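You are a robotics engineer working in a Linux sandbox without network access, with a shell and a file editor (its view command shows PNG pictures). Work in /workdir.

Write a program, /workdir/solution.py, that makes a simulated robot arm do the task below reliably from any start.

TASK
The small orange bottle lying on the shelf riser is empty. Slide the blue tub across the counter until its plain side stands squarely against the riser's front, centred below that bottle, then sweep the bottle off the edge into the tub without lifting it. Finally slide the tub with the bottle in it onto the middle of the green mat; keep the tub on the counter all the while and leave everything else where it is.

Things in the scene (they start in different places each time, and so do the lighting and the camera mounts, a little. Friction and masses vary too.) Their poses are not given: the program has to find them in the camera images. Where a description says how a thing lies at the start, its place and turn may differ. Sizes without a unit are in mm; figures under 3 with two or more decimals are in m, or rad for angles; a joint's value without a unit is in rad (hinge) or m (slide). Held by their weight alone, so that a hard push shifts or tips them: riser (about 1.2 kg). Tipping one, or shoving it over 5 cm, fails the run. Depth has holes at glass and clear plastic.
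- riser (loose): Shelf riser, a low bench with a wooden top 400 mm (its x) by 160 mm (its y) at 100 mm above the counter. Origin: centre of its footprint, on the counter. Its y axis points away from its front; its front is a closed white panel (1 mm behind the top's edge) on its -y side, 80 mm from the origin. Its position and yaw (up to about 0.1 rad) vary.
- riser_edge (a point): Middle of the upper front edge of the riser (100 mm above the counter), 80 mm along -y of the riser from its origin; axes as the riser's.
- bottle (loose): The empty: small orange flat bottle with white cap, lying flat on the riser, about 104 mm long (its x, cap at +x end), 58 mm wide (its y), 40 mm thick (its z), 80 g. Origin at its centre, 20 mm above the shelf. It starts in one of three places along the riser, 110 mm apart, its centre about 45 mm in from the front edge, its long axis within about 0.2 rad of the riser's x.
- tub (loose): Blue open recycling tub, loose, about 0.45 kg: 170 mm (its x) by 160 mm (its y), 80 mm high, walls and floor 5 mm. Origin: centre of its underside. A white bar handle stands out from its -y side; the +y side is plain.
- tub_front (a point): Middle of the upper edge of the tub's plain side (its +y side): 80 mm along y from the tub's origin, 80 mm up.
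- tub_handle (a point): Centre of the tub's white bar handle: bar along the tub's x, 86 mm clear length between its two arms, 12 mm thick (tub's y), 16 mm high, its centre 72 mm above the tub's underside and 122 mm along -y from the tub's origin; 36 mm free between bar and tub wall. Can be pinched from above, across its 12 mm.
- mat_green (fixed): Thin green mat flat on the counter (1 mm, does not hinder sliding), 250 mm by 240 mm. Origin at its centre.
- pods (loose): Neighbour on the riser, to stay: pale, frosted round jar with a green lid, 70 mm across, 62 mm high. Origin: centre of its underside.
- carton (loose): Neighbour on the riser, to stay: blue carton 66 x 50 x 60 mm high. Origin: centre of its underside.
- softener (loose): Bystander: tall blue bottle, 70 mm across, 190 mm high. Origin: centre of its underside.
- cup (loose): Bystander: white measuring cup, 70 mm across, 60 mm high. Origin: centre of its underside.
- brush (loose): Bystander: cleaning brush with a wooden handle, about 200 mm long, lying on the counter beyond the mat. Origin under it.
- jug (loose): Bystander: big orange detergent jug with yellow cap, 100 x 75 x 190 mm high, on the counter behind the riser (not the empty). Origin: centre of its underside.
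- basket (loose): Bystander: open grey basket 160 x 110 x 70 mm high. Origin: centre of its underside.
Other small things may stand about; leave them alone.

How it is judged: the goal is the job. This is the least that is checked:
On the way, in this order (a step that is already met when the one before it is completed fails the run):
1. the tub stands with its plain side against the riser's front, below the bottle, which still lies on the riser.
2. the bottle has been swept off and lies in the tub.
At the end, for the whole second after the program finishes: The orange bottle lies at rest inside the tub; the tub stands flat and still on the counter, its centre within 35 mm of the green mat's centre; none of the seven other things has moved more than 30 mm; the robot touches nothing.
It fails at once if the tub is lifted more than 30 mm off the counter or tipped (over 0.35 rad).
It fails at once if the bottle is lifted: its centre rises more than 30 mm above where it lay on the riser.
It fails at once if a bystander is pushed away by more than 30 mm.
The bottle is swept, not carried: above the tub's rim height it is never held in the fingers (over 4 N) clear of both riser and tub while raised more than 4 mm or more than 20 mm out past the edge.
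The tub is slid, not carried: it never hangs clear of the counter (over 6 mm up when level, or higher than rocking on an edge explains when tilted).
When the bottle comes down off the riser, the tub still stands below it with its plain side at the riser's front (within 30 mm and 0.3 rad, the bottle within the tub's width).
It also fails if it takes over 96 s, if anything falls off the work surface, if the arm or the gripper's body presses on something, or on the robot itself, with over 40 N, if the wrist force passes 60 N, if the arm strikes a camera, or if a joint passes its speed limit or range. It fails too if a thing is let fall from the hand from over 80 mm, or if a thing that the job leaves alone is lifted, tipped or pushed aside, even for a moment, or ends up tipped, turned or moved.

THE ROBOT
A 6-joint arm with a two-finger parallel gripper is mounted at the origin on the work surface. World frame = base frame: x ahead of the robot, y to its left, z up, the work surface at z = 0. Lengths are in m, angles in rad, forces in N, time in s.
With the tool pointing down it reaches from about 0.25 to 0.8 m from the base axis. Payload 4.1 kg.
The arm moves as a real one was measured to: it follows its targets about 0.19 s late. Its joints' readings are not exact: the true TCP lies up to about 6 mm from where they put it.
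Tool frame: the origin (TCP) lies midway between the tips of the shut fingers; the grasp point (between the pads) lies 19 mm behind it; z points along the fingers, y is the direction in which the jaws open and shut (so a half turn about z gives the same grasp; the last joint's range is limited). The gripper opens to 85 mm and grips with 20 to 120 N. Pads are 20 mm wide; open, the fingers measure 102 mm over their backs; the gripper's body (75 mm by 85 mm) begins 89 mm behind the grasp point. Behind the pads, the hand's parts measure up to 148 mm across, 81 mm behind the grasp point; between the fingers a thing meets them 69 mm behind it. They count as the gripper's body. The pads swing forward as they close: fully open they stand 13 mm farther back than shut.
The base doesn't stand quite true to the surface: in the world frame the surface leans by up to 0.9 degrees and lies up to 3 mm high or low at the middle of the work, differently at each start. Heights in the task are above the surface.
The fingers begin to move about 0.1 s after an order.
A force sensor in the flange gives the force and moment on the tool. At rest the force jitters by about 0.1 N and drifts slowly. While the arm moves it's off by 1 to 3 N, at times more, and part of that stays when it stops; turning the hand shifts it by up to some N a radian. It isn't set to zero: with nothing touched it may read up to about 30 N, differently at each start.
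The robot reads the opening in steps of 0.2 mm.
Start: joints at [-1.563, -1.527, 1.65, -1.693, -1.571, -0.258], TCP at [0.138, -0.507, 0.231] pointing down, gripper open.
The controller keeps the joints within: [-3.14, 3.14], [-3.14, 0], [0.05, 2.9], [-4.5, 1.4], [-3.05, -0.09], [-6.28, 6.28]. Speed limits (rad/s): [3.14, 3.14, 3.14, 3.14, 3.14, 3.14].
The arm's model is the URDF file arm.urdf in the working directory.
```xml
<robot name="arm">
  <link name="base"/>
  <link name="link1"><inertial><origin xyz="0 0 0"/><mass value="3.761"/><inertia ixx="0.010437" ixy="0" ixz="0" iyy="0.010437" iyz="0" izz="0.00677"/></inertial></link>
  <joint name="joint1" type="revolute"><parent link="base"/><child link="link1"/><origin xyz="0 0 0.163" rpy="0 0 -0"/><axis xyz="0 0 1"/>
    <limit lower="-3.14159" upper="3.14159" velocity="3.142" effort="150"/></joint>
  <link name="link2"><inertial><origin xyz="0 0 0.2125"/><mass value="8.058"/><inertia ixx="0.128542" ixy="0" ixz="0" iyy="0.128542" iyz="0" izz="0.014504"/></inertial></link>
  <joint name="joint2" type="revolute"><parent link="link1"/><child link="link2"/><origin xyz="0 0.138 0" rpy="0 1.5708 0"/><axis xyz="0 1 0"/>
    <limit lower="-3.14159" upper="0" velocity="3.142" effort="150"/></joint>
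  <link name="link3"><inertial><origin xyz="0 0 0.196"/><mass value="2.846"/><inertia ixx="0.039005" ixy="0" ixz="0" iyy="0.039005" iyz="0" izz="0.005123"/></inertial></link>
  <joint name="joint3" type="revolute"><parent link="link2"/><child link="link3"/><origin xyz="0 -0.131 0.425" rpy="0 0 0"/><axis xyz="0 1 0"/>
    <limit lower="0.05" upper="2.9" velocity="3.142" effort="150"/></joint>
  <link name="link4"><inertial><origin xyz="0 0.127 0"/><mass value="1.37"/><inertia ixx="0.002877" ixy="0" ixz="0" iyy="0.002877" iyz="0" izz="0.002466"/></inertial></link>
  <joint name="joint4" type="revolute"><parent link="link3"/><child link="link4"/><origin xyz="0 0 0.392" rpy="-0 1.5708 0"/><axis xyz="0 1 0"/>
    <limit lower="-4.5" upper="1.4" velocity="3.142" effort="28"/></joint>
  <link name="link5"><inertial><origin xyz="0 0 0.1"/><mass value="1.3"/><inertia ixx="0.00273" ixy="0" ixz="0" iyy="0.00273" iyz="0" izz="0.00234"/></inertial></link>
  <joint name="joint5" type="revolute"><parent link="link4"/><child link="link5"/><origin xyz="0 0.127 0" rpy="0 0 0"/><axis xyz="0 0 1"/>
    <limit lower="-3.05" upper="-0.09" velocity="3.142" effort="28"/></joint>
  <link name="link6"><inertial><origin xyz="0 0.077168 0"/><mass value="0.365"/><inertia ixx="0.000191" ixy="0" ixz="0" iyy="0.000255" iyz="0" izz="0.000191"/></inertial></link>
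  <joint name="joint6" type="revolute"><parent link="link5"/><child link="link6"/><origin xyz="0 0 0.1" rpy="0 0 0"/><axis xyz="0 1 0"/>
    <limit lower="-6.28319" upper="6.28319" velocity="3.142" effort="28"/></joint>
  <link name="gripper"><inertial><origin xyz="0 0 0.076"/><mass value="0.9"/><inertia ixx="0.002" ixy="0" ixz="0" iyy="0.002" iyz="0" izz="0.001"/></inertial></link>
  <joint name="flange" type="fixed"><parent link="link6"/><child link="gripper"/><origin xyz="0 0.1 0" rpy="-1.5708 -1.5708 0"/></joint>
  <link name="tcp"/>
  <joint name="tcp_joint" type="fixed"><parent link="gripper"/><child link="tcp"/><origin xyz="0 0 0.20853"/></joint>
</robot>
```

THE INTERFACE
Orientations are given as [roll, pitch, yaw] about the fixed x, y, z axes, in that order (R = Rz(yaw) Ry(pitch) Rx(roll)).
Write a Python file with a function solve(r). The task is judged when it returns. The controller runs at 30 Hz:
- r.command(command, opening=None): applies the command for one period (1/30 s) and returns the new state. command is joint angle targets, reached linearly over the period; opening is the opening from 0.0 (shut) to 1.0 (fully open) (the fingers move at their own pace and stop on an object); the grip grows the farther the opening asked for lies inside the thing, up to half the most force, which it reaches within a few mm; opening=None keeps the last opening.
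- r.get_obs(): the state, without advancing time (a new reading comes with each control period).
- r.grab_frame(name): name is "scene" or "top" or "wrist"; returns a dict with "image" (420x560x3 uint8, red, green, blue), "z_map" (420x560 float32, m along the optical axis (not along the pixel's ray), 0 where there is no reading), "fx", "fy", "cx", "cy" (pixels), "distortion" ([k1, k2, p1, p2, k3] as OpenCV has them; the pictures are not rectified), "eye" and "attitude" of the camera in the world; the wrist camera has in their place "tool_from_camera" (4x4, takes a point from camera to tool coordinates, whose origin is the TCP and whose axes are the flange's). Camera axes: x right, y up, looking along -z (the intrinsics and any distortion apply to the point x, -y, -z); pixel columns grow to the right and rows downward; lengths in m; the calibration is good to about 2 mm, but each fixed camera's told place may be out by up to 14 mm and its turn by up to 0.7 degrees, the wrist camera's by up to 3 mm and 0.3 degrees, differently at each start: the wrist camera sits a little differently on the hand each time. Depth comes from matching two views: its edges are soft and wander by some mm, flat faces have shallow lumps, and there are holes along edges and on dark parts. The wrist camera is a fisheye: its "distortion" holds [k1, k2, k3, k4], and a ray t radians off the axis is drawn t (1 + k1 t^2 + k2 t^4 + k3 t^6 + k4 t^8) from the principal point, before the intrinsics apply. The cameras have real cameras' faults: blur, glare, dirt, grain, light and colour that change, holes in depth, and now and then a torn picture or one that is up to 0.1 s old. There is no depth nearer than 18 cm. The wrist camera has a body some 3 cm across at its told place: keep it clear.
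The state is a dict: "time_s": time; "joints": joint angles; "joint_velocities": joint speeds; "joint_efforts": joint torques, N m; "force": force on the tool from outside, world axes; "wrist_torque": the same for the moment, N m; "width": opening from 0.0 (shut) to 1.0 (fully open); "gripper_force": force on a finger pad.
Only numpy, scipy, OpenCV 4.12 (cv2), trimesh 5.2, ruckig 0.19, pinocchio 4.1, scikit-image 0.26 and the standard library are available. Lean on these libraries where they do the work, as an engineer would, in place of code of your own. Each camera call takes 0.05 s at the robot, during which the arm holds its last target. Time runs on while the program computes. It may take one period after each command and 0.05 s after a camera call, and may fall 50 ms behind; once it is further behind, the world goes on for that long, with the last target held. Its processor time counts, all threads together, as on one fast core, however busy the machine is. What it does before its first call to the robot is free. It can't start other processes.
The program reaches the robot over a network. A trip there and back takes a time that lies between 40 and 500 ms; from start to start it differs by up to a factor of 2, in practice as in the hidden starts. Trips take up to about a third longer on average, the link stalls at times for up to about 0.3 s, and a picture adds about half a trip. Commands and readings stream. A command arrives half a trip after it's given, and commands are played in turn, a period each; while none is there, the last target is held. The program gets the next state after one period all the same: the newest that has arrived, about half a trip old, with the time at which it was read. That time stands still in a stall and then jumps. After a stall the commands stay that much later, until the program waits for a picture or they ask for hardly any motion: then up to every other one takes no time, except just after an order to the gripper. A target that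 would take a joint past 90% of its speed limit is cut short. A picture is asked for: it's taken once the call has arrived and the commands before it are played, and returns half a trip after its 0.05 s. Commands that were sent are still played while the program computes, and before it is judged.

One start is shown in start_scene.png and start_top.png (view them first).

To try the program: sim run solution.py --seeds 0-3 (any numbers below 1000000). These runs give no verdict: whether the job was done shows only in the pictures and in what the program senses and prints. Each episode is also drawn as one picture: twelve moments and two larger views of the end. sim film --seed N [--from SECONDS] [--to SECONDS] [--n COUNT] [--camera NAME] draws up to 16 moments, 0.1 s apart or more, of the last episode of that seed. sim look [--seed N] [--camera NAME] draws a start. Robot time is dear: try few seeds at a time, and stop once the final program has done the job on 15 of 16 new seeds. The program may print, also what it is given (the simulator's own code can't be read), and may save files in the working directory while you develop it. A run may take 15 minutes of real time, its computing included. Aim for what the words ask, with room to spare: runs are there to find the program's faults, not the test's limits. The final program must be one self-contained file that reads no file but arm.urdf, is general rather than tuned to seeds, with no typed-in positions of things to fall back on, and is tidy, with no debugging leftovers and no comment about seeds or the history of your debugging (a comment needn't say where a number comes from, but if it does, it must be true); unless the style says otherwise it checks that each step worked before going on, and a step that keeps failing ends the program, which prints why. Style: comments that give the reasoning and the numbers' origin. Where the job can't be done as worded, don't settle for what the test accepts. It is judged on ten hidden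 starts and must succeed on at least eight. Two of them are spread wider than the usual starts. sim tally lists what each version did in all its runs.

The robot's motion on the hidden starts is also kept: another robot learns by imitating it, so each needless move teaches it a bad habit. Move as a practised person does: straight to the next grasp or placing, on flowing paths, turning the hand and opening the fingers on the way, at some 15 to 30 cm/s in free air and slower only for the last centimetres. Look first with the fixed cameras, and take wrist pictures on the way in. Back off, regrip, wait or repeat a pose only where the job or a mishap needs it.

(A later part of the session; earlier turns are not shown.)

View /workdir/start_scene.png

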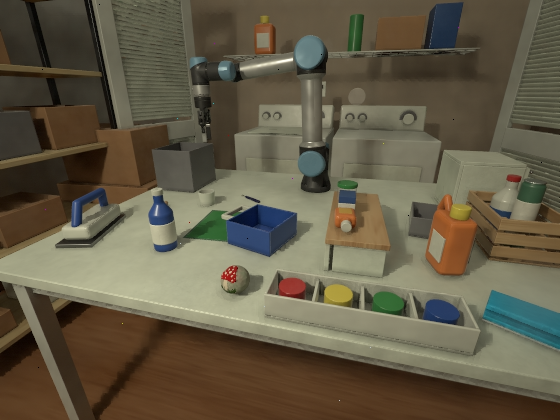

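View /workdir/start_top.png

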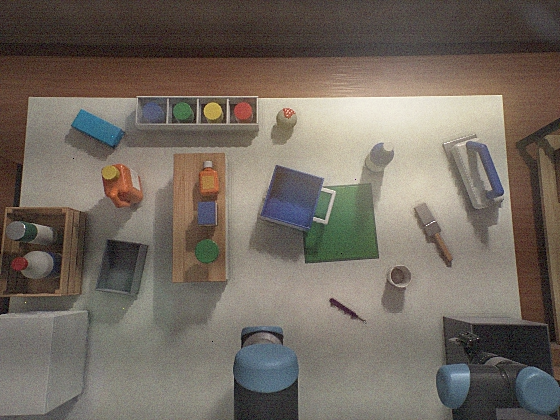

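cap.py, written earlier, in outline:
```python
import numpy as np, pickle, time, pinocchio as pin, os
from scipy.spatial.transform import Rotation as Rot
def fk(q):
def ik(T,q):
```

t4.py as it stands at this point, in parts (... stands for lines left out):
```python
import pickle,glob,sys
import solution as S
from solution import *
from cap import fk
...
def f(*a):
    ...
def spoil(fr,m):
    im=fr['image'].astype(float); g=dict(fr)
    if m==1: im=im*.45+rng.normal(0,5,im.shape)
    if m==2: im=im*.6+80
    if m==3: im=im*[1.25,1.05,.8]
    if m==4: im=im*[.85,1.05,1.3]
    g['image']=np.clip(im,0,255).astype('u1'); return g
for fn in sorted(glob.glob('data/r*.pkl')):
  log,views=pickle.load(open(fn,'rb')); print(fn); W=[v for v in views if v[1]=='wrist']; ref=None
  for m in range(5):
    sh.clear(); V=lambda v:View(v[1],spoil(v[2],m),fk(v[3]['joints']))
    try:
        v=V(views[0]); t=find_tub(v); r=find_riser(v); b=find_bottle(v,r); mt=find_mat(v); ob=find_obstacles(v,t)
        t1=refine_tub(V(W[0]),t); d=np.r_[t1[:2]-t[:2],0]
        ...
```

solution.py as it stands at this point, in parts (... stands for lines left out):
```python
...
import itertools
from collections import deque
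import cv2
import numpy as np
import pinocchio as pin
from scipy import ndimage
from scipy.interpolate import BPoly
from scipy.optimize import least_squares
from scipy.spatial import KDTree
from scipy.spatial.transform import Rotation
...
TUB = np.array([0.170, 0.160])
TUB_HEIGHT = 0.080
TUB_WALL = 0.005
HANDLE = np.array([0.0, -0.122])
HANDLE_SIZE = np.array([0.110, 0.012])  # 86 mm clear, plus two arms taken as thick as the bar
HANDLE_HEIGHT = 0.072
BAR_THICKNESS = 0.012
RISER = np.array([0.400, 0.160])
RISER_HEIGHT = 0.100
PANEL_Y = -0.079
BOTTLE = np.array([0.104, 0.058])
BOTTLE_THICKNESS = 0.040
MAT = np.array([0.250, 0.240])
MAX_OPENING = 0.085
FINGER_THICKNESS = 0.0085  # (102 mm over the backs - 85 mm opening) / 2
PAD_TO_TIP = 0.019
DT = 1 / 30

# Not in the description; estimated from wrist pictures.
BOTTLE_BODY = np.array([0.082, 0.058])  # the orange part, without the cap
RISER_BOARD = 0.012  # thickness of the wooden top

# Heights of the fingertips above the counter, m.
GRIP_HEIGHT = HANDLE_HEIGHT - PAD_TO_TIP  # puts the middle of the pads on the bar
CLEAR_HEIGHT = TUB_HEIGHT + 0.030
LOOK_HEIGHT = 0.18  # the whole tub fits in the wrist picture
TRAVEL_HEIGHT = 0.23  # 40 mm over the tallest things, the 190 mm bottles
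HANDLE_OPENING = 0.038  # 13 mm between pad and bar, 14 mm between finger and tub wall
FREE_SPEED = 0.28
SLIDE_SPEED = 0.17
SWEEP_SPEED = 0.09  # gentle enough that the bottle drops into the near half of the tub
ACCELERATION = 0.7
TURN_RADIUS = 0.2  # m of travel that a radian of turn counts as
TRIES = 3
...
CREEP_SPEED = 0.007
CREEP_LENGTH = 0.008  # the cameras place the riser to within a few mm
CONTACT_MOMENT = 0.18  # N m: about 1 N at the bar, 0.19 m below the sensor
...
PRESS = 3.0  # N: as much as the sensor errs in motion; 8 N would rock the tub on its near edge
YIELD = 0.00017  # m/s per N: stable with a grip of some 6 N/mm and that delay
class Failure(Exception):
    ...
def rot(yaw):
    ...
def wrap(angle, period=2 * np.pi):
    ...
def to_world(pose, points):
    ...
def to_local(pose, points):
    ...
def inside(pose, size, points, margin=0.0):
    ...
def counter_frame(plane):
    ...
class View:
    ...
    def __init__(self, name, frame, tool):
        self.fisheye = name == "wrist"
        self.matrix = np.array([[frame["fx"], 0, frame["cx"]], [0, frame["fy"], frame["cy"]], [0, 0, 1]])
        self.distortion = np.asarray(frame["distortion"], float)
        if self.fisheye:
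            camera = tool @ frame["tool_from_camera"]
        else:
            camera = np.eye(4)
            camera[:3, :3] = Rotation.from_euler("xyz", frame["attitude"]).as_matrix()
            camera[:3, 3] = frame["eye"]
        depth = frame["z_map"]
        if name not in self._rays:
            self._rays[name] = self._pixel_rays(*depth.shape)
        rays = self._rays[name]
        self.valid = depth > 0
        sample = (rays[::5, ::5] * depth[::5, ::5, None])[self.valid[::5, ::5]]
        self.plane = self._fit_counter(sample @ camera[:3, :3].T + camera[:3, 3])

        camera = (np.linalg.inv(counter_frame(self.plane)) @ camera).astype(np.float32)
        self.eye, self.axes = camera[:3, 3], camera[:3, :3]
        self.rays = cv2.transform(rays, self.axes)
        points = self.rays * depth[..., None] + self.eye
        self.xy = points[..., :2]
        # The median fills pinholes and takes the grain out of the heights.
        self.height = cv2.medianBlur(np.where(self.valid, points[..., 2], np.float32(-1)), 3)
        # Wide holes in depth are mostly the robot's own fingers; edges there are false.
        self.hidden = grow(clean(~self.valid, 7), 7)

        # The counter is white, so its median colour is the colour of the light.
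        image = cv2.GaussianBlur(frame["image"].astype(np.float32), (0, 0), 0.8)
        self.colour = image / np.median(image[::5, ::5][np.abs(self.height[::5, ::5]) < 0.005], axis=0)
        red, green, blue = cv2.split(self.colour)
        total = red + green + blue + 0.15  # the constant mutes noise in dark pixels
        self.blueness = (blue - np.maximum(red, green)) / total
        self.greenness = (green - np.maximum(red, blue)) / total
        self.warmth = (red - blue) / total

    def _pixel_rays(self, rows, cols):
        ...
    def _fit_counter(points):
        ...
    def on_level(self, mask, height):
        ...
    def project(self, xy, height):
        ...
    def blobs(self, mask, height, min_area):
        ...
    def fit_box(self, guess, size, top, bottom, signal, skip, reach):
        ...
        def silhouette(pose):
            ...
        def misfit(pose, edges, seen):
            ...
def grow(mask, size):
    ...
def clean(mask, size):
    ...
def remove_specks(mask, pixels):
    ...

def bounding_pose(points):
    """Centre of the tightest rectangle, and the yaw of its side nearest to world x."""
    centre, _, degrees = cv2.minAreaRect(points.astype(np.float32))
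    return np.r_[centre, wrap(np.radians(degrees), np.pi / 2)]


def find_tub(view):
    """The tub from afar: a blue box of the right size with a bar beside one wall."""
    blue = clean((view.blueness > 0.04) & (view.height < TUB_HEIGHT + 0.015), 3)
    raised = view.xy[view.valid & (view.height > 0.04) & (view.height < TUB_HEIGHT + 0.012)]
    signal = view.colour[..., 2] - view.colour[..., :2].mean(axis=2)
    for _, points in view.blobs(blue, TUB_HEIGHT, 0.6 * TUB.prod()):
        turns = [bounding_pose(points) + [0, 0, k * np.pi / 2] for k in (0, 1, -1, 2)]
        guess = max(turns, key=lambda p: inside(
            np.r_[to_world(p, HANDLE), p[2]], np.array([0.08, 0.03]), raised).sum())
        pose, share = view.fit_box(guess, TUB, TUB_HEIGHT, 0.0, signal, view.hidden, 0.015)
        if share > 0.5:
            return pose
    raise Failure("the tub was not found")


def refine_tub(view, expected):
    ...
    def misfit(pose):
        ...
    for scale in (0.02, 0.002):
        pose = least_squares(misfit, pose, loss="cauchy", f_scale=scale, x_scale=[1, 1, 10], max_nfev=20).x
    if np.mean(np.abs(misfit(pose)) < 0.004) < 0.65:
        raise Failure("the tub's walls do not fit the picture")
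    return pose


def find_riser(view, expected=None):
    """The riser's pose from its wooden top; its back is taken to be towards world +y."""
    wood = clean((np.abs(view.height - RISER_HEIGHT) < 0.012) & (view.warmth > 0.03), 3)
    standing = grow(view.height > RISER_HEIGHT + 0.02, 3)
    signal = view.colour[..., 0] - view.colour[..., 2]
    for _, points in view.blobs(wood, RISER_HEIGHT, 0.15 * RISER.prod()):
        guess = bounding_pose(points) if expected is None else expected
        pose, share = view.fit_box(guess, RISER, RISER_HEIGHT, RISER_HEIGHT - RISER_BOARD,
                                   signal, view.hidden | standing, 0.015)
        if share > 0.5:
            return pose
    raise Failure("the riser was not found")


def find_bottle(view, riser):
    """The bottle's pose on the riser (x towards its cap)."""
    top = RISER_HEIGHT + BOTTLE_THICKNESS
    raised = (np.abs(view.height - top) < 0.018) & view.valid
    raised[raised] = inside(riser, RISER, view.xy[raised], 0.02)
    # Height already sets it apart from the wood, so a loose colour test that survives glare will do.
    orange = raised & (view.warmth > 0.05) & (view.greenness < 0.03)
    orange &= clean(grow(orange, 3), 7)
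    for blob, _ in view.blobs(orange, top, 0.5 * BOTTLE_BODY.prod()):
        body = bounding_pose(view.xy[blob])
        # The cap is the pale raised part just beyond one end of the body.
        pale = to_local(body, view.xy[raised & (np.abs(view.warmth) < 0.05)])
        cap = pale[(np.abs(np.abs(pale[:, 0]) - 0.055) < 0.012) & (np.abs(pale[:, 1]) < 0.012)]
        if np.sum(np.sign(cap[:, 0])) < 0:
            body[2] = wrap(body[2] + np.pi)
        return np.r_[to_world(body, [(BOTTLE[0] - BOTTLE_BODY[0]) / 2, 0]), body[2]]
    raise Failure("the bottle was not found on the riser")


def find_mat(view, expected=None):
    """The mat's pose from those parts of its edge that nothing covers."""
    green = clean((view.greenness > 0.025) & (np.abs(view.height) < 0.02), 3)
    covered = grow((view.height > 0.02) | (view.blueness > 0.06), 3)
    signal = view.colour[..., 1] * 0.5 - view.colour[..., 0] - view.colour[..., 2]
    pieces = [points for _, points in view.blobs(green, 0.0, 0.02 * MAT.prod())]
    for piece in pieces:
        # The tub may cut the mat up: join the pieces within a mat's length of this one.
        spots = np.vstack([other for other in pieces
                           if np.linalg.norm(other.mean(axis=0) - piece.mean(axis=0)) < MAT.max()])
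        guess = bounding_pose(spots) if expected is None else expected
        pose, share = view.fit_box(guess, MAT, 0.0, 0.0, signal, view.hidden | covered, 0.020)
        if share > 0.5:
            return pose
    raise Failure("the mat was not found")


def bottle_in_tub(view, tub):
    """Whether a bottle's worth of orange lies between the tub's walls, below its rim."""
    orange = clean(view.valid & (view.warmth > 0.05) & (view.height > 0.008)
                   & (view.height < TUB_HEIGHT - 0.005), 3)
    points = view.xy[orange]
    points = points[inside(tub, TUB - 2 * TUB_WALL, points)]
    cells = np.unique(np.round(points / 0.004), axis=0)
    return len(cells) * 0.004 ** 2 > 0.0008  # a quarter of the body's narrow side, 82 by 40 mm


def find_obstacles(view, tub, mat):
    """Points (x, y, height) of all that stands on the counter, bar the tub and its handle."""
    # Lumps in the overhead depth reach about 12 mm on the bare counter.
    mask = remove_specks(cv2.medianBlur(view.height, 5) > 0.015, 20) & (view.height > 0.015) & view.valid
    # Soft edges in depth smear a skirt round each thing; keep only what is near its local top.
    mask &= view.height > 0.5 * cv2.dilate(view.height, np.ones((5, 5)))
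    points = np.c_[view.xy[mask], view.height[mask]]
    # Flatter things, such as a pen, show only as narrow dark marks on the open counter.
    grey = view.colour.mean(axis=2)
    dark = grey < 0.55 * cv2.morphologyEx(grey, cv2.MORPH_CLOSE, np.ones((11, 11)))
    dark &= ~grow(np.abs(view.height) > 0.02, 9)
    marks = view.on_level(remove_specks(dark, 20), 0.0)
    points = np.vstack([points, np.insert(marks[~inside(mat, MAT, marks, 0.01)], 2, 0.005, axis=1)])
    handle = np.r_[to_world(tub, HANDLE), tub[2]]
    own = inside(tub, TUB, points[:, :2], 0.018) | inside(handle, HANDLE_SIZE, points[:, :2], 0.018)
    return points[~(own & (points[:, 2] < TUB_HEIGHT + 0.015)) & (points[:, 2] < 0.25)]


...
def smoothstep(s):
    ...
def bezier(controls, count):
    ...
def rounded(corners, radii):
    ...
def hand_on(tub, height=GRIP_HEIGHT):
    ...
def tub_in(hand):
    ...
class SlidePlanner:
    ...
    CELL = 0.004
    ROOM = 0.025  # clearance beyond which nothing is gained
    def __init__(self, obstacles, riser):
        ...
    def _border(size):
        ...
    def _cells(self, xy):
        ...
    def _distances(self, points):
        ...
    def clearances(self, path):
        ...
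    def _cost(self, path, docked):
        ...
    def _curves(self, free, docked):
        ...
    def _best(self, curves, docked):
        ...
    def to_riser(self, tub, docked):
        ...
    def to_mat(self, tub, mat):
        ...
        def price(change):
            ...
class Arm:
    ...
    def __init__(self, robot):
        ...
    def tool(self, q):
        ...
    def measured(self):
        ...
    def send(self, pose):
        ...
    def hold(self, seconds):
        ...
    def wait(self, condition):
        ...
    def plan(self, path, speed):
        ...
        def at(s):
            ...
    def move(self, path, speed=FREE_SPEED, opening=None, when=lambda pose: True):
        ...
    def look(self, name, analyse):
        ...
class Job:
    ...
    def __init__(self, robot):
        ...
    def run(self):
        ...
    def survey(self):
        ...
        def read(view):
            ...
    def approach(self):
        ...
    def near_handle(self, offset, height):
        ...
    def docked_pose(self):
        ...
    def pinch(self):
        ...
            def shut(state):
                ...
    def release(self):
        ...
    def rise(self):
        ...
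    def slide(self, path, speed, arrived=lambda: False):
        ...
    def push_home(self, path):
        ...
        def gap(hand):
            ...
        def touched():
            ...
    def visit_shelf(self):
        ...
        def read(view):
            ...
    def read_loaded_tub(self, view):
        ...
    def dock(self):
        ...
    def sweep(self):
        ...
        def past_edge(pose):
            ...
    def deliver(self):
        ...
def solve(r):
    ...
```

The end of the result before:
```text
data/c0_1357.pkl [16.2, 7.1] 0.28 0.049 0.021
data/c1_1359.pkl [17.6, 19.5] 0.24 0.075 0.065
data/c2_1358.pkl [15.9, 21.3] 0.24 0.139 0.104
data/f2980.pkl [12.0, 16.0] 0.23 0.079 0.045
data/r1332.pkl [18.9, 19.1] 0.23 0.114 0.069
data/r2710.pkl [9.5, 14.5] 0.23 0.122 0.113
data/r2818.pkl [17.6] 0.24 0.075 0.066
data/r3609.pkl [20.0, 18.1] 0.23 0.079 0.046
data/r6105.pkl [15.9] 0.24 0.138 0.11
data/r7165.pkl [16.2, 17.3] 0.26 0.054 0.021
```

```bash
cd /workdir; cat > t6.py <<'E'
import pickle,glob
from solution import *
for fn in sorted(glob.glob('data/*.pkl')):
    D=pickle.load(open(fn,'rb')); fr=[D['top'],D['top2']] if isinstance(D,dict) else [v[2] for v in D[1] if v[1]=='top' and v[0]!='end']
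    for f in fr:
        v=View('top',f,None); h=cv2.medianBlur(v.height,5); t=find_tub(v); bare=v.valid&~grow(np.abs(h)>.025,21)&inside(np.array([.5,-.05,0]),np.array([.45,.6]),v.xy)
        b2=bare&~inside(t,TUB,v.xy,.07)
        i=np.argmax(np.where(bare,h,-1)); print(fn,(1e3*to_local(t,v.xy.reshape(-1,2)[i])).round(),round(1e3*float(h[bare].max()),1),'away from tub',round(1e3*float(h[b2].max()),1))
E
python t6.py
```

```text
data/c0_1357.pkl [ 21. -17.] 9.1 away from tub 6.4
data/c0_1357.pkl [-28.  18.] 7.1 away from tub 6.9
data/c1_1359.pkl [-371. -208.] 7.9 away from tub 7.9
data/c1_1359.pkl [18.  6.] 8.9 away from tub 7.2
data/c2_1358.pkl [40. 13.] 8.3 away from tub 6.8
data/c2_1358.pkl [28. 24.] 8.8 away from tub 7.0
data/f2980.pkl [-13. -13.] 12.0 away from tub 8.7
data/f2980.pkl [23. 26.] 8.3 away from tub 7.3
data/r1332.pkl [ -8. -34.] 9.9 away from tub 6.7
data/r1332.pkl [ 1. 39.] 10.3 away from tub 7.2
data/r2710.pkl [-151. -100.] 9.5 away from tub 9.5
data/r2710.pkl [ -92. -124.] 8.4 away from tub 7.4
data/r2818.pkl [-371. -208.] 7.9 away from tub 7.9
data/r3609.pkl [-34.  -1.] 9.5 away from tub 6.5
data/r3609.pkl [-18.   3.] 9.3 away from tub 7.1
data/r6105.pkl [40. 13.] 8.3 away from tub 6.8
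data/r7165.pkl [ 21. -17.] 9.1 away from tub 6.4
data/r7165.pkl [   1. -281.] 8.3 away from tub 8.3
```

```bash
cd /workdir; sed -i 's/reach about 12 mm on the bare/reach about 10 mm on the bare/' solution.py; sim run solution.py --seeds 100-107
```

```text
seed 100: ran (24.26 s, 1.03 s of it while the program computed)
  peaks (forces smoothed over 0.04 s; joint_speed as a share of its limit): {'wrist_N': 12.62, 'joint_speed': 0.19}
  printed:
    Tub at the riser: gap -2.9 mm, 2.1 mm off centre, -0.007 rad askew.
    The bottle is in the tub.
    Tub on the mat, 1.6 mm from its middle.
seed 101: ran (24.14 s, 0.78 s of it while the program computed)
  peaks (forces smoothed over 0.04 s; joint_speed as a share of its limit): {'wrist_N': 10.55, 'joint_speed': 0.22}
  printed:
    Tub at the riser: gap -1.0 mm, -1.5 mm off centre, -0.007 rad askew.
    The bottle is in the tub.
    Tub on the mat, 5.8 mm from its middle.
seed 102: ran (23.38 s, 0.63 s of it while the program computed)
  peaks (forces smoothed over 0.04 s; joint_speed as a share of its limit): {'wrist_N': 8.49, 'joint_speed': 0.2}
  printed:
    Tub at the riser: gap -0.1 mm, 1.1 mm off centre, -0.007 rad askew.
    The bottle is in the tub.
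    Tub on the mat, 6.7 mm from its middle.
seed 103: ran (5.18 s, 0.31 s of it while the program computed)
  peaks (forces smoothed over 0.04 s; joint_speed as a share of its limit): {'wrist_N': 0.77, 'joint_speed': 0.23}
  printed:
    Stopped: there is no clear way to slide the tub.
seed 104: ran (24.14 s, 0.93 s of it while the program computed)
  peaks (forces smoothed over 0.04 s; joint_speed as a share of its limit): {'wrist_N': 11.14, 'joint_speed': 0.23}
  printed:
    Tub at the riser: gap -0.9 mm, -1.0 mm off centre, -0.013 rad askew.
    The bottle is in the tub.
    Tub on the mat, 6.7 mm from its middle.
seed 105: ran (23.63 s, 0.54 s of it while the program computed)
  peaks (forces smoothed over 0.04 s; joint_speed as a share of its limit): {'wrist_N': 11.32, 'joint_speed': 0.21}
  printed:
    Tub at the riser: gap -0.9 mm, 5.7 mm off centre, -0.015 rad askew.
    The bottle is in the tub.
    Tub on the mat, 5.4 mm from its middle.
seed 106: ran (23.07 s, 0.6 s of it while the program computed)
  peaks (forces smoothed over 0.04 s; joint_speed as a share of its limit): {'wrist_N': 14.14, 'joint_speed': 0.2}
  printed:
    Tub at the riser: gap 0.1 mm, 4.8 mm off centre, 0.001 rad askew.
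    The bottle is in the tub.
    Tub on the mat, 6.4 mm from its middle.
seed 107: ran (21.57 s, 0.62 s of it while the program computed)
  peaks (forces smoothed over 0.04 s; joint_speed as a share of its limit): {'wrist_N': 7.53, 'joint_speed': 0.18}
  printed:
    Tub at the riser: gap -3.1 mm, -9.7 mm off centre, -0.002 rad askew.
    The bottle is in the tub.
    Tub on the mat, 1.8 mm from its middle.
seed 100 drawn, picture: /workdir/pics/film_18_100.png
seed 101 drawn, picture: /workdir/pics/film_18_101.png
seed 102 drawn, picture: /workdir/pics/film_18_102.png
seed 103 drawn, picture: /workdir/pics/film_18_103.png
seed 104 drawn, picture: /workdir/pics/film_18_104.png
seed 105 drawn, picture: /workdir/pics/film_18_105.png
seed 106 drawn, picture: /workdir/pics/film_18_106.png
seed 107 drawn, picture: /workdir/pics/film_18_107.png
8 run
```

```bash
cd /workdir; cat solution.py tail.py > dev.py; sim run dev.py --seeds 103 | tee o.txt; K=$(grep -oP 'key \K\d+' o.txt); cat > t7.py <<'E'
import pickle,sys
from solution import *
class A:
    def __init__(s,fr): s.fr=list(fr)
    def look(s,n,f): return f(View('top',s.fr.pop(0),None))
SlidePlanner._best=lambda s,c,d:min(c,key=lambda k:s._cost(k,d))
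log,views=pickle.load(open(f'data/r{sys.argv[1]}.pkl','rb')); j=Job.__new__(Job); j.arm=A(v[2] for v in views if v[1]=='top'); j.survey()
p=SlidePlanner(j.obstacles,j.riser); a=p.to_riser(j.tub,j.docked_pose()); b=p.to_mat(j.docked_pose(),j.mat)
print(j.tub,j.riser,j.bottle,j.mat,p.clearances(a)[0].round(3))
im=np.full((840,1100,3),255,'u1'); px=lambda q:np.round(np.c_[.5-q[:,1],.9-q[:,0]]*1000).astype('i4')
for q,h in zip(px(j.obstacles),j.obstacles[:,2]): cv2.circle(im,tuple(q),2,(255,0,255) if h<.006 else (0,0,int(min(255,h*1500))),-1)
for P,c in((a,(255,0,0)),(b,(0,160,0))):
    for q in P[::3]: cv2.polylines(im,[px(to_world(q,np.array([[-1,-1],[1,-1],[1,1],[-1,1]])*TUB/2))],True,c)
cv2.imwrite('m.png',np.hstack([im,cv2.resize(views[0][2]['image'][...,::-1],None,fx=2,fy=2)]))
E
python t7.py $K
```

View /workdir/m.png

```text
seed 103: ran (13.05 s, 0.2 s of it while the program computed)
  peaks (forces smoothed over 0.04 s; joint_speed as a share of its limit): {'wrist_N': 8.92, 'joint_speed': 0.23}
  printed:
      stop: measured past prediction 4.4 mm, cmd 7.0, trim -0.2, room 0.000
    Tub at the riser: gap 0.6 mm, 31.6 mm off centre, -0.006 rad askew.
    Stopped there is no clear way to slide the tub
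    key 680 pictures 4
      riser shove [86.7 -0.1] 0.0101
seed 103 drawn, picture: /workdir/pics/film_19_103.png
1 run
[ 0.48383491  0.07512415 -0.31331563] [0.58870815 0.28937566 0.07078641] [0.48880118 0.24342173 0.10309245] [ 0.53072203 -0.24158286 -0.03192811] [0.017 0.019 0.02  0.021 0.022 0.022 0.021 0.021 0.019 0.018 0.016 0.015
 0.013 0.01  0.007 0.006 0.005 0.005 0.004 0.003 0.001 0.002 0.004 0.004
 0.004 0.004 0.002 0.002 0.002 0.002 0.001 0.    0.    0.    0.    0.
 0.    0.    0.    0.   ]
```

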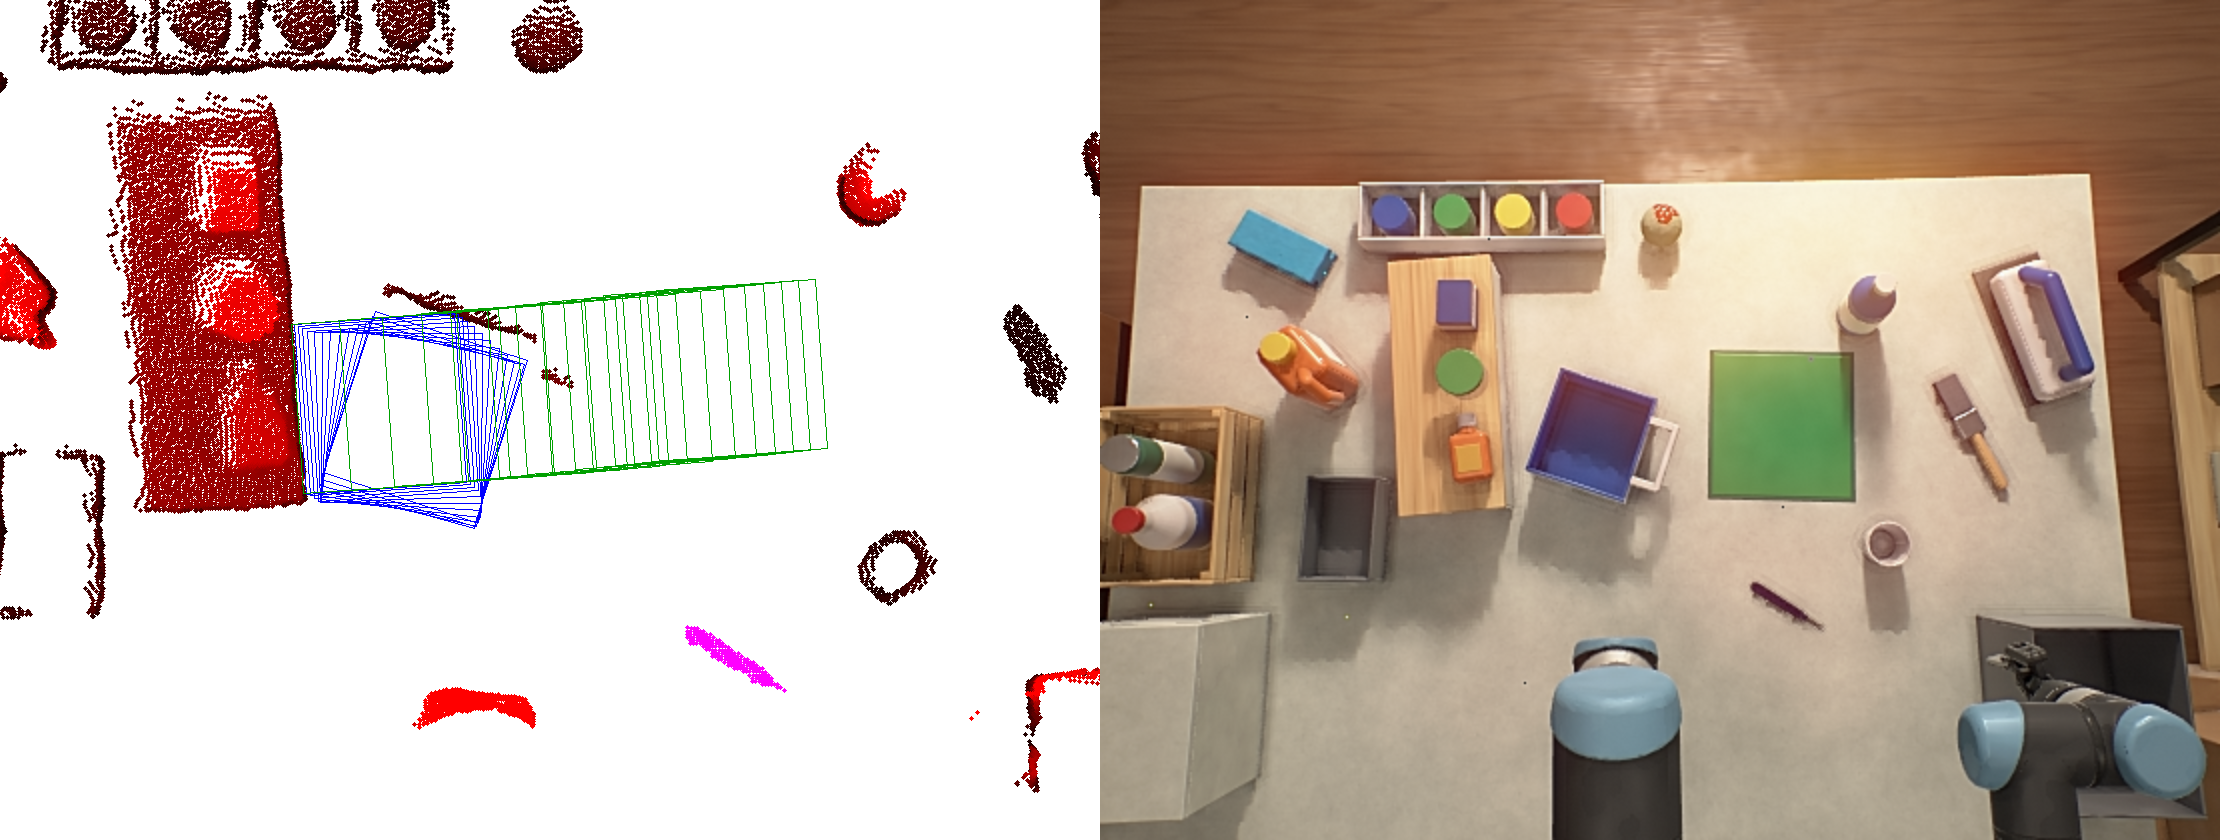

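```bash
cd /workdir; cat > t8.py <<'E'
import pickle,glob,sys
from solution import *
from cap import fk
np.set_printoptions(suppress=True,linewidth=200,precision=1)
rng=np.random.default_rng(0)
def spoil(fr,m):
    im=fr['image'].astype(float); g=dict(fr)
    if m==1: im=im*.45+rng.normal(0,5,im.shape)
    if m==2: im=im*.6+80
    if m==3:
        yy,xx=np.mgrid[:420,:560]; im=im+np.exp(-((yy-140)**2+(xx-290)**2)/2/70**2)[...,None]*[70,45,10]
    g['image']=np.clip(im,0,255).astype('u1'); return g
def depthfit(view,guess):
    m=view.valid&(view.height>.04)&(view.height<TUB_HEIGHT+.01)&~grow(view.height>TUB_HEIGHT+.012,7)
    w=view.xy[m]; w=w[inside(guess,TUB,w,.05)]
    p=guess
    for sc in(.02,.004):
        p=least_squares(lambda p:(np.abs(to_local(p,w))-(TUB-TUB_WALL)/2).max(1),p,loss='cauchy',f_scale=sc,x_scale=[1,1,10],max_nfev=20).x
    return p
for fn in sorted(glob.glob('data/[rf]*.pkl')):
    log,views=pickle.load(open(fn,'rb')); W=[v for v in views if v[1]=='wrist'][0]
    v=View('top',views[0][2],None); t=find_tub(v); m0=find_mat(v); w=View('wrist',W[2],fk(W[3]['joints'])); tw=refine_tub(w,t)
    mw=min((find_mat(w,m0+np.r_[tw[:2]-depthfit(v,t)[:2],0]),),key=lambda a:0)
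    truth=np.r_[to_world(m0,to_local(mw,tw[:2])),tw[2]-mw[2]+m0[2]]
    for k in range(4):
        v=View('top',spoil(views[0][2],k),None)
        try:t=find_tub(v)
        except Failure as e: print(fn,k,e); continue
        d=depthfit(v,t); c=v.colour; out=[t,d]
        for sig in(c[...,2]-c[...,:2].mean(2),c[...,2]*.5-c[...,0]-c[...,1],c[...,2]-c[...,0]-c[...,1]):
            out.append(v.fit_box(d,TUB,TUB_HEIGHT,0,sig,v.hidden,.009)[0])
        print(fn,k,*[(o-truth)*1e3 for o in out])
E
python t8.py
```

```text
data/f2980.pkl 0 [1.2 2.2 1.1] [-0.4 -0.6  1.3] [1.4 2.1 2. ] [-1.7  1.4 -1.4] [-1.1  1.6 -0.3]
data/f2980.pkl 1 [ 1.7  2.6 -4.2] [-0.4 -0.6  1.3] [ 1.5  2.3 -4.1] [-1.2  1.3  2.6] [-1.   1.3  1.9]
data/f2980.pkl 2 [1.  2.2 0.8] [-0.4 -0.6  1.3] [1.  2.2 0.7] [-1.7  1.4 -2.1] [-0.9  1.4  3.9]
data/f2980.pkl 3 [ 4.9  2.2 -1.6] [-0.3 -0.6  1.3] [ 4.9  2.3 -4.2] [-2.1  1.3 -1.7] [-1.9  1.5 -0.1]
data/r1332.pkl 0 [ 0.7  0.4 -2.9] [-0.9 -3.4  9.6] [ 0.7  0.5 -2. ] [-1.5 -0.7  0.3] [-1.4 -0.7  1.1]
data/r1332.pkl 1 [ 1.1  0.3 -4.1] [-0.9 -3.4  9.6] [ 1.1  0.2 -3.6] [-1.5 -0.8 -0.3] [-1.3 -0.6  2.4]
data/r1332.pkl 2 [ 0.2  0.4 -1.6] [-0.9 -3.4  9.6] [ 0.2  0.3 -1. ] [-1.5 -0.7  0.4] [-1.4 -0.6  0.3]
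data/r1332.pkl 3 [ 0.9  0.5 -2.8] [-0.9 -3.4  9.6] [ 0.8  0.5 -2.8] [-1.4 -0.7  0.1] [-1.4 -0.7  0.7]
data/r2710.pkl 0 [-0.4 -0.3 -1.3] [-1.1 -0.8 -4.8] [-0.4 -0.4  0.5] [-2.   0.7 -8.6] [-1.9  0.7 -7.5]
data/r2710.pkl 1 [-0.8 -0.7  1.4] [-1.1 -0.8 -4.8] [-0.8 -0.7  2.2] [-2.1  0.6 -8.1] [-2.   0.7 -6. ]
data/r2710.pkl 2 [-0.3 -0.5  0.6] [-1.1 -0.8 -4.8] [-0.3 -0.6  0.9] [-2.1  0.7 -9. ] [-1.9  0.7 -7.9]
data/r2710.pkl 3 the tub was not found
data/r2818.pkl 0 [ 0.7 -0.7  2.4] [-1.4 -2.3 15.6] [ 0.9 -0.6  0.3] [-2.1 -0.5 -0.3] [-1.9 -0.5  0.1]
data/r2818.pkl 1 [ 0.8 -0.7 -0.5] [-1.4 -2.3 15.6] [ 0.9 -0.8 -1.2] [-1.9 -0.4 -3.4] [-1.6 -0.5 -1. ]
data/r2818.pkl 2 [ 0.2 -0.5  0.6] [-1.3 -2.  21. ] [ 0.2 -0.5  0.6] [-2.  -0.4 -1. ] [-1.9 -0.4 -0.9]
data/r2818.pkl 3 the tub was not found
data/r3609.pkl 0 [ 1.4  0.7 -5.3] [ 0.2 -2.5 17.6] [ 1.3  0.7 -3.5] [-3.6  0.7 -6.6] [-2.6  0.6 -8. ]
data/r3609.pkl 1 [1.2 0.5 6.7] [ 0.2 -2.5 17.6] [1.2 0.6 1.1] [-3.5  0.5 -5.4] [-2.3  0.8 -8. ]
data/r3609.pkl 2 [1.1 0.4 6.9] [ 0.2 -2.5 17.6] [ 0.9  0.3 -1.5] [-3.6  0.7 -6. ] [-2.9  0.9 -8.5]
data/r3609.pkl 3 the tub was not found
data/r6105.pkl 0 [-0.6 -1.1  0.1] [-1.5 -1.6 16.7] [-0.5 -1.1  1.5] [-1.4  1.5 -5.6] [-1.3  0.7 -0.4]
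data/r6105.pkl 1 [ 0.1 -0.8  5.4] [-1.5 -1.6 16.7] [ 0.  -0.9  6.2] [-1.4  1.6 -6.7] [-1.2  0.9  2.8]
data/r6105.pkl 2 [-0.5 -1.   1. ] [-1.5 -1.6 16.7] [-0.5 -1.   0.5] [-1.4  1.5 -3.8] [-1.2  0.7 -1.2]
data/r6105.pkl 3 [-0.3 -1.2 -1.3] [-1.5 -1.6 16.7] [-0.4 -1.2  1. ] [-1.5  1.5 -6.2] [-1.2  0.8 -0.5]
data/r680.pkl 0 [-23.5   9.7   1.9] [ -0.3  -1.8 -11. ] [ 3.1  1.  -1. ] [-1.5  0.1 -1.6] [-0.9  0.5 -0.9]
data/r680.pkl 1 [-28.   11.6  -6.1] [ -0.3  -1.8 -11. ] [ 2.8  1.2 -9.4] [-1.6  0.3 -3.8] [-0.6  0.5 -0.4]
data/r680.pkl 2 the tub was not found
data/r680.pkl 3 the tub was not found
data/r7165.pkl 0 [ 0.2 -1.5 -4.6] [  0.3  -2.4 -16.8] [ 0.1 -1.5 -4.8] [-2.7 -1.4 -3.9] [-2.5 -1.5 -2.2]
data/r7165.pkl 1 [ 0.4 -1.8 -5.8] [  0.3  -2.4 -16.8] [ 0.4 -1.7 -6.5] [-2.8 -1.4  0.2] [-2.6 -1.5 -0. ]
data/r7165.pkl 2 [-0.1 -1.6 -4.9] [  0.3  -2.4 -16.8] [-0.1 -1.6 -5.2] [-2.7 -1.4 -3.9] [-2.5 -1.5 -2.7]
data/r7165.pkl 3 the tub was not found
```

```bash
cd /workdir; python - <<'E'
s=open('solution.py').read()
def rep(a,b):
    global s
    assert s.count(a)==1,a
    s=s.replace(a,b)
a=s.index("def find_tub"); b=s.index("def find_riser")
s=s[:a]+'''def fit_walls(view, walls, guess):
    """Fit the tub's four walls to points (x, y, height); returns the pose and the points' misfits."""
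    middle = np.tile(TUB - TUB_WALL, 2) / 2
    # Below the rim the camera sees the face of each wall that is turned towards it.
    face = np.where(walls[:, 2] < TUB_HEIGHT - 0.004, TUB_WALL / 2, 0.0)[:, None]

    def misfit(pose):
        local, eye = to_local(pose, walls[:, :2]), to_local(pose, view.eye[:2])
        return (np.c_[local, -local] - middle - face * np.tanh((np.r_[eye, -eye] - middle) / 0.01)).max(axis=1)

    pose = guess
    for scale in (0.02, 0.003):
        pose = least_squares(misfit, pose, loss="cauchy", f_scale=scale, x_scale=[1, 1, 10], max_nfev=15).x
    return pose, np.abs(misfit(pose))


def find_tub(view):
    """The tub from afar. Glare can bleach much of it, so blue only says where to fit its walls."""
    blue = clean((view.blueness > 0.03) & (view.height < TUB_HEIGHT + 0.015) & view.valid, 3)
    ridge = view.valid & (view.height > 0.04) & ~grow(view.height > TUB_HEIGHT + 0.012, 5)
    ridge = np.c_[view.xy[ridge], view.height[ridge]]
    signal = view.colour @ np.float32([-1, -1, 1])  # both darker and bluer than what is round it
    for _, points in view.blobs(blue, TUB_HEIGHT / 2, 0.15 * TUB.prod()):
        centre = points.mean(axis=0)
        walls = ridge[np.linalg.norm(ridge[:, :2] - centre, axis=1) < 0.19]
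        if len(walls) < 150:
            continue
        # The outline is nearly square: three starts cover every turn, and the bar says which way.
        fits = [fit_walls(view, walls[::3], np.r_[centre, yaw]) for yaw in (0, np.pi / 6, -np.pi / 6)]
        pose = max(fits, key=lambda fit: np.sum(fit[1] < 0.006))[0]
        pose = max((pose + [0, 0, k * np.pi / 2] for k in (0, 1, -1, 2)), key=lambda p: inside(
            np.r_[to_world(p, HANDLE), p[2]], HANDLE_SIZE, walls[:, :2], 0.008).sum())
        pose, misfit = fit_walls(view, walls[inside(pose, TUB, walls[:, :2], 0.025)], pose)
        pose, share = view.fit_box(pose, TUB, TUB_HEIGHT, 0.0, signal, view.hidden, 0.009)
        if np.sum(misfit < 0.008) > 150 and np.mean(misfit < 0.008) > 0.7 and share > 0.5:
            return pose
    raise Failure("the tub was not found")


def refine_tub(view, expected):
    """The tub from close by: the fingers hide part of its outline, but depth shows its walls."""
    mask = view.valid & (view.blueness > 0.015) & (view.height > 0.03) & (view.height < TUB_HEIGHT + 0.008)
    walls = np.c_[view.xy[mask], view.height[mask]]
    walls = walls[inside(expected, TUB, walls[:, :2], 0.06)]
    if len(walls) < 300:
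        raise Failure("the tub is not where it should be")
    pose, misfit = fit_walls(view, walls[::len(walls) // 800 + 1], expected)
    if np.mean(misfit < 0.004) < 0.65:
        raise Failure("the tub's walls do not fit the picture")
    return pose


'''+s[b:]
rep("        self.blueness = (blue - np.maximum(red, green)) / total\n        self.greenness = (green - np.maximum(red, blue)) / total\n",
"        # Warm glare adds mostly red, so red counts little in these two.\n        self.blueness = (blue - green) / total\n        self.greenness = (green - np.maximum((red + blue) / 2, blue)) / total\n")
rep("orange = raised & (view.warmth > 0.05) & (view.greenness < 0.03)","orange = raised & (view.warmth > 0.05) & (view.warmth > view.greenness)")
open('solution.py','w').write(s)
E
cat > t9.py <<'E'
import pickle,glob,sys,time
from solution import *
from cap import fk
np.set_printoptions(suppress=True,linewidth=200,precision=1)
rng=np.random.default_rng(1); yy,xx=np.mgrid[:420,:560]
def spoil(fr,m):
    im=fr['image'].astype(float); g=dict(fr)
    if m==1: im=im*.45+rng.normal(0,5,im.shape)
    if m==2: im=im*.6+80
    if m>=3:
        top='eye' in fr
        im=im+np.exp(-((yy-rng.uniform(130,230))**2+(xx-rng.uniform(170,380))**2)/2/(70 if top else 100)**2)[...,None]*[[60,40,10],[50,50,50],[20,35,55]][m%3]
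    g['image']=np.clip(im,0,255).astype('u1'); return g
for fn in sorted(glob.glob('data/r*.pkl')):
  log,views=pickle.load(open(fn,'rb')); print(fn); W=[v for v in views if v[1]=='wrist']; ref=None
  for m in range(9):
    V=lambda v:View(v[1],spoil(v[2],m),fk(v[3]['joints'])); st='top'
    try:
        v=V(views[0]); T=time.process_time(); t=find_tub(v); T=time.process_time()-T; r=find_riser(v); b=find_bottle(v,r); mt=find_mat(v); ob=find_obstacles(v,t,mt)
        st='w'; t1=refine_tub(V(W[0]),t); d=np.r_[t1[:2]-t[:2],0]
        j=Job.__new__(Job); j.riser=r+d;j.bottle=b+d; v=V(W[1]); t2=refine_tub(v,j.docked_pose()); r2=find_riser(v,r+d); b2=find_bottle(v,r2)
        X=[t,r,b,mt,t1,t2,r2,b2]; e=[bottle_in_tub(v,t2)]
        if len(W)>2:
            v=V(W[2]); t3=refine_tub(v,t2); e.append(bottle_in_tub(v,t3))
            v=V(W[3]); t4=refine_tub(v,np.r_[(mt+d)[:2],t3[2]]); e.append(bottle_in_tub(v,t4)); X+=[t3,t4,find_mat(v,mt+d)]
        p=SlidePlanner(ob,r); room=[p.clearances(a)[0].min() for a in (p.to_riser(t,j.docked_pose()-d),p.to_mat(j.docked_pose()-d,mt))]
        X=np.array(X); ref=X if ref is None else ref; E=np.abs(X-ref)[:,:2].max(1)*1e3
        if m==0: print('  ',round(T,3),e,np.array(room)*1e3,'bottle top vs wrist',(b+d-b2)*1e3, 'tub',(t-t1)*1e3)
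        elif E.max()>2.5 or e!=[False,True,True][:len(e)] or min(room)<.018: print('  ',m,e,E,np.array(room)*1e3)
    except Failure as ex: print('  ',m,st,ex)
E
python t9.py
```

```text
data/r1332.pkl
   0.142 [False, True, True] [116.7  71.9] bottle top vs wrist [ 3.3 -7.5  1. ] tub [-8.5 -7.  -3. ]
   3 [False, True, True] [ 0.1  0.2  1.5  0.   0.   0.2  0.2 10.1  0.1  0.1  0. ] [116.9  71.9]
   6 [False, True, True] [ 0.1  0.1  0.   0.   0.   0.1  0.2 11.8  0.1  0.1  0. ] [116.9  71.9]
   8 w the tub's walls do not fit the picture
data/r2710.pkl
   0 w the tub's walls do not fit the picture
   3 [False, True, True] [0.1 0.4 0.1 0.1 0.1 0.1 0.6 8.8 0.1 0.1 0. ] [123.  113.7]
   4 w the tub's walls do not fit the picture
   5 w the tub's walls do not fit the picture
   6 w the tub's walls do not fit the picture
   8 w the tub's walls do not fit the picture
data/r2818.pkl
   0.146 [False, True, True] [74.7 66.4] bottle top vs wrist [ 5.2 -6.2 32.4] tub [ 8.7  1.3 -5.5]
   5 w the tub's walls do not fit the picture
   6 [False, True, True] [ 0.1  0.1  7.5  0.1  0.   0.2  0.2 11.4  0.1  0.1  0. ] [74.7 66.3]
data/r3609.pkl
   0.119 [False, True, True] [85. 49.] bottle top vs wrist [ 10.9  -4.4 108.8] tub [-17.9   1.4 -29.9]
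   2 [False, True, True] [0.2 0.3 3.1 0.1 0.1 0.  0.1 0.6 0.1 0.1 0. ] [85.2 49. ]
   3 [False, True, True] [0.1 0.  1.9 0.  0.  0.  0.  9.9 0.1 0.2 0. ] [84.9 49. ]
   5 w the tub's walls do not fit the picture
   6 [False, True, True] [0.1 0.  2.2 0.  0.  0.  0.2 9.9 0.1 0.1 0. ] [85.1 49. ]
data/r6105.pkl
   0.123 [False, True, True] [139.9 110.2] bottle top vs wrist [  5.7 -11.4 -61.4] tub [-15.8  18.3  -9.4]
   3 [False, True, True] [ 0.1  0.   1.3  0.1  0.   0.   0.4 10.   0.1  0.   0. ] [139.8 110.3]
   6 [False, True, True] [ 0.   0.1  2.9  0.   0.1  0.   0.3 10.   0.1  0.1  0. ] [139.9 110.3]
data/r680.pkl
   0.087 [False] [192.7  65.7] bottle top vs wrist [  8.8   0.1 -35. ] tub [-2.8 22.  -5.7]
   1 [False] [0.2 2.7 1.3 0.1 0.  0.1 3.8 0.2] [192.7  65.7]
   2 [False] [0.1 0.7 2.7 0.  0.1 0.2 0.4 1.7] [192.6  65.7]
   3 [False] [0.2 0.3 4.2 0.  0.1 0.1 0.1 9.8] [192.8  65.7]
   5 w the tub's walls do not fit the picture
   6 [False] [0.1 0.2 4.2 0.  0.1 0.  0.1 9.8] [192.9  65.7]
   8 [False] [0.1 0.2 3.4 0.  0.2 0.  1.4 0.2] [192.5  65.8]
data/r7165.pkl
   0.098 [False, True, True] [53.8 20.3] bottle top vs wrist [ 8.1 -5.7  5.3] tub [ -8.5 -14.   -6.6]
   5 [False, True, True] [0.1 0.3 2.6 0.  0.3 0.2 0.2 0.1 0.3 0.1 0. ] [53.9 20.3]
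   6 [False, True, True] [0.8 0.4 1.3 0.  0.3 0.  0.  9.2 0.  0.  0. ] [53.8 20.5]
```

```bash
cd /workdir; python - <<'E'
s=open('solution.py').read()
def rep(a,b):
    global s
    assert s.count(a)==1,a
    s=s.replace(a,b)
a=s.index("def refine_tub"); b=s.index("def find_riser")
s=s[:a]+'''def refine_tub(view, expected):
    """The tub from close by: the fingers hide part of its outline, but depth shows its walls."""
    mask = view.valid & (view.blueness > 0.015) & (view.height > 0.03) & (view.height < TUB_HEIGHT + 0.008)
    mask[mask] = inside(expected, TUB, view.xy[mask], 0.06)
    if mask.sum() < 500:
        raise Failure("the tub is not where it should be")
    # In cool light the white handle and panel look a little blue too, but far less than the tub.
    mask &= view.blueness > 0.35 * np.percentile(view.blueness[mask], 75)
    walls = np.c_[view.xy[mask], view.height[mask]]
    walls = walls[::len(walls) // 800 + 1]
    pose, _ = fit_walls(view, walls, expected)
    own = inside(pose, TUB, walls[:, :2], 0.010)
    if own.mean() > 0.6:
        pose, misfit = fit_walls(view, walls[own], pose)
        if np.mean(misfit < 0.004) > 0.65:
            return pose
    raise Failure("the tub's walls do not fit the picture")


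'''+s[b:]
a=s.index("        body = bounding_pose(view.xy[blob])"); b=s.index('    raise Failure("the bottle was not found on')
s=s[:a]+'''        body = bounding_pose(view.xy[blob])
        # Glare may tint the cap orange too, so the body is told from it by its width.
        x, y = to_local(body, view.xy[blob]).T
        body[:2] = to_world(body, [np.percentile(x[np.abs(y) >= 0.7 * np.abs(y).max()], [3, 97]).mean(), 0])
        # The cap is what stands just beyond one end of the body.
        x, y = to_local(body, view.xy[raised]).T
        if np.sign(x[(np.abs(np.abs(x) - 0.055) < 0.008) & (np.abs(y) < 0.012)]).sum() < 0:
            body[2] = wrap(body[2] + np.pi)
        return np.r_[to_world(body, [(BOTTLE[0] - BOTTLE_BODY[0]) / 2, 0]), body[2]]
'''+s[b:]
open('solution.py','w').write(s)
E
python t9.py; cat > t10.py <<'E'
import pickle,glob
from solution import *
from cap import fk
for fn in sorted(glob.glob('data/r*.pkl')):
    log,views=pickle.load(open(fn,'rb')); W=[v for v in views if v[1]=='wrist']
    v0=View('top',views[0][2],None); r=find_riser(v0); t=find_tub(v0); t1=refine_tub(View('wrist',W[0][2],fk(W[0][3]['joints'])),t)
    v=View('wrist',W[1][2],fk(W[1][3]['joints'])); r2=find_riser(v,r+np.r_[t1[:2]-t[:2],0]); b=find_bottle(v,r2)
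    m=v.valid&(abs(v.height-.135)<.012); p=to_local(b,v.xy[m]); p=p[(abs(p[:,0])<.066)&(abs(p[:,1])<.01)]; print(fn,(np.percentile(p[:,0],[.5,99.5])*1e3).round(1),b[2].round(2))
E
python t10.py
```

```text
data/r1332.pkl
   0.148 [False, True, True] [116.7  71.9] bottle top vs wrist [-1.7 -6.9  1. ] tub [-8.5 -7.1 -2.4]
data/r2710.pkl
   0.09 [False, True, True] [123.  112.4] bottle top vs wrist [ 7.7 -3.3 94.7] tub [-11.4  -1.9 -23.1]
data/r2818.pkl
   0.091 [False, True, True] [74.7 66.4] bottle top vs wrist [ 2.  -5.5 32.4] tub [ 8.7  1.3 -5.7]
   5 top the tub was not found
data/r3609.pkl
   0.091 [False, True, True] [85. 49.] bottle top vs wrist [  6.1  -4.1 108.8] tub [-17.8   1.5 -31.7]
   2 [False, True, True] [0.2 0.3 2.7 0.1 0.1 0.1 0.1 0.  0.  0.1 0. ] [85.2 49. ]
   5 [False, True, True] [0.1 0.1 2.7 0.  0.1 0.  0.1 0.2 0.1 0.1 0. ] [85.1 49. ]
   6 [False, True, True] [ 0.1  0.   1.9 74.3  0.2  0.   0.1  0.   0.   0.3 74.7] [85.  0.]
data/r6105.pkl
   0.088 [False, True, True] [139.9 110.2] bottle top vs wrist [ -0.7 -11.3 -61.4] tub [-15.8  18.3  -9.2]
data/r680.pkl
   0.102 [False] [192.1  65.7] bottle top vs wrist [ -1.   -0.8 -35. ] tub [-2.8 21.9 -5.1]
data/r7165.pkl
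   0.097 [False, True, True] [53.8 20.3] bottle top vs wrist [ 2.  -5.1  5.3] tub [ -8.5 -14.   -8.5]
data/r1332.pkl [-49.1  53.6] -0.1
data/r2710.pkl [-47.7  53.3] -0.23
data/r2818.pkl [-49.8  53.2] -0.26
data/r3609.pkl [-47.9  53.4] -0.22
data/r6105.pkl [-48.6  53.7] 0.06
data/r680.pkl [-47.3  52.8] 0.14
data/r7165.pkl [-49.   54.3] -0.1
```

```bash
cd /workdir; python - <<'E'
s=open('solution.py').read()
def rep(a,b):
    global s
    assert s.count(a)==1,a
    s=s.replace(a,b)
rep("BOTTLE_BODY = np.array([0.082, 0.058])  # the orange part, without the cap","BOTTLE_BODY = np.array([0.077, 0.058])  # the wide part, without neck and cap")
rep("narrow side, 82 by 40 mm","narrow side, 77 by 40 mm")
rep("""    blue = clean((view.blueness > 0.03) & (view.height < TUB_HEIGHT + 0.015) & view.valid, 3)
""","""    low = view.valid & (view.height < TUB_HEIGHT + 0.015)
    patches = (points for level in (0.08, 0.03)  # clearly blue first, then faintly blue
               for _, points in view.blobs(clean(low & (view.blueness > level), 3), 0.04, 0.15 * TUB.prod()))
""")
rep("    for _, points in view.blobs(blue, TUB_HEIGHT / 2, 0.15 * TUB.prod()):\n","    for points in patches:\n")
rep("""        guess = bounding_pose(spots) if expected is None else expected
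        pose, share = view.fit_box(guess, MAT, 0.0, 0.0, signal, view.hidden | covered, 0.020)
""","""        guesses = [expected]
        if expected is None:
            # Where the green falls short of the mat's size, the rest may lie to either side.
            box = bounding_pose(spots)
            slack = (MAT - np.ptp(to_local(box, spots), axis=0)) / 2
            shifts = itertools.product(*[(-s, s) if s > 0.012 else (0,) for s in slack])
            guesses = [np.r_[to_world(box, shift), box[2]] for shift in shifts]
        pose, share = max((view.fit_box(guess, MAT, 0.0, 0.0, signal, view.hidden | covered, 0.020)
                           for guess in guesses), key=lambda fit: fit[1])
""")
open('solution.py','w').write(s)
E
python t9.py; sed -i 's/default_rng(1)/default_rng(2)/; s/range(9)/range(15)/' t9.py; python t9.py | grep -v bottle.top; awk 'length>120' solution.py
```

```text
data/r1332.pkl
   0.102 [False, True, True] [116.7  71.9] bottle top vs wrist [-1.7 -6.9  1. ] tub [-8.5 -7.1 -2.4]
data/r2710.pkl
   0.132 [False, True, True] [123.  113.4] bottle top vs wrist [ 7.8 -3.  94.7] tub [-11.4  -1.9 -23.1]
data/r2818.pkl
   0.121 [False, True, True] [74.7 66.4] bottle top vs wrist [ 2.1 -5.4 32.4] tub [ 8.7  1.3 -5.7]
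data/r3609.pkl
   0.113 [False, True, True] [85. 49.] bottle top vs wrist [  6.1  -3.8 108.8] tub [-17.8   1.5 -31.7]
   2 [False, True, True] [0.2 0.3 2.9 0.1 0.1 0.1 0.1 0.  0.  0.1 0. ] [85.2 49. ]
data/r6105.pkl
   0.092 [False, True, True] [139.9 110.2] bottle top vs wrist [ -0.7 -11.4 -61.4] tub [-15.8  18.3  -9.2]
data/r680.pkl
   0.154 [False] [192.3  65.7] bottle top vs wrist [ -1.   -0.9 -35. ] tub [-2.8 21.9 -5.1]
   3 [False] [ 0.3  0.1  0.  35.8  0.1  0.   0.1  0. ] [192.4  82.9]
data/r7165.pkl
   0.148 [False, True, True] [53.8 20.3] bottle top vs wrist [ 2.  -5.2  5.3] tub [ -8.5 -13.9  -7.5]
data/r1332.pkl
data/r2710.pkl
data/r2818.pkl
data/r3609.pkl
   2 [False, True, True] [0.2 0.3 2.9 0.1 0.1 0.1 0.1 0.  0.  0.1 0. ] [85.2 49. ]
   5 [False, True, True] [0.2 0.1 2.9 0.  0.1 0.1 0.2 0.  0.  0.  0. ] [85.1 48.9]
   12 w the tub is not where it should be
data/r6105.pkl
data/r680.pkl
   1 [False] [0.1 3.2 0.  0.1 0.  0.  0.9 0.2] [192.4  65.8]
   12 [False] [ 0.2  0.3  0.  30.5  0.1  0.1  0.   0. ] [192.3  82.2]
data/r7165.pkl
```

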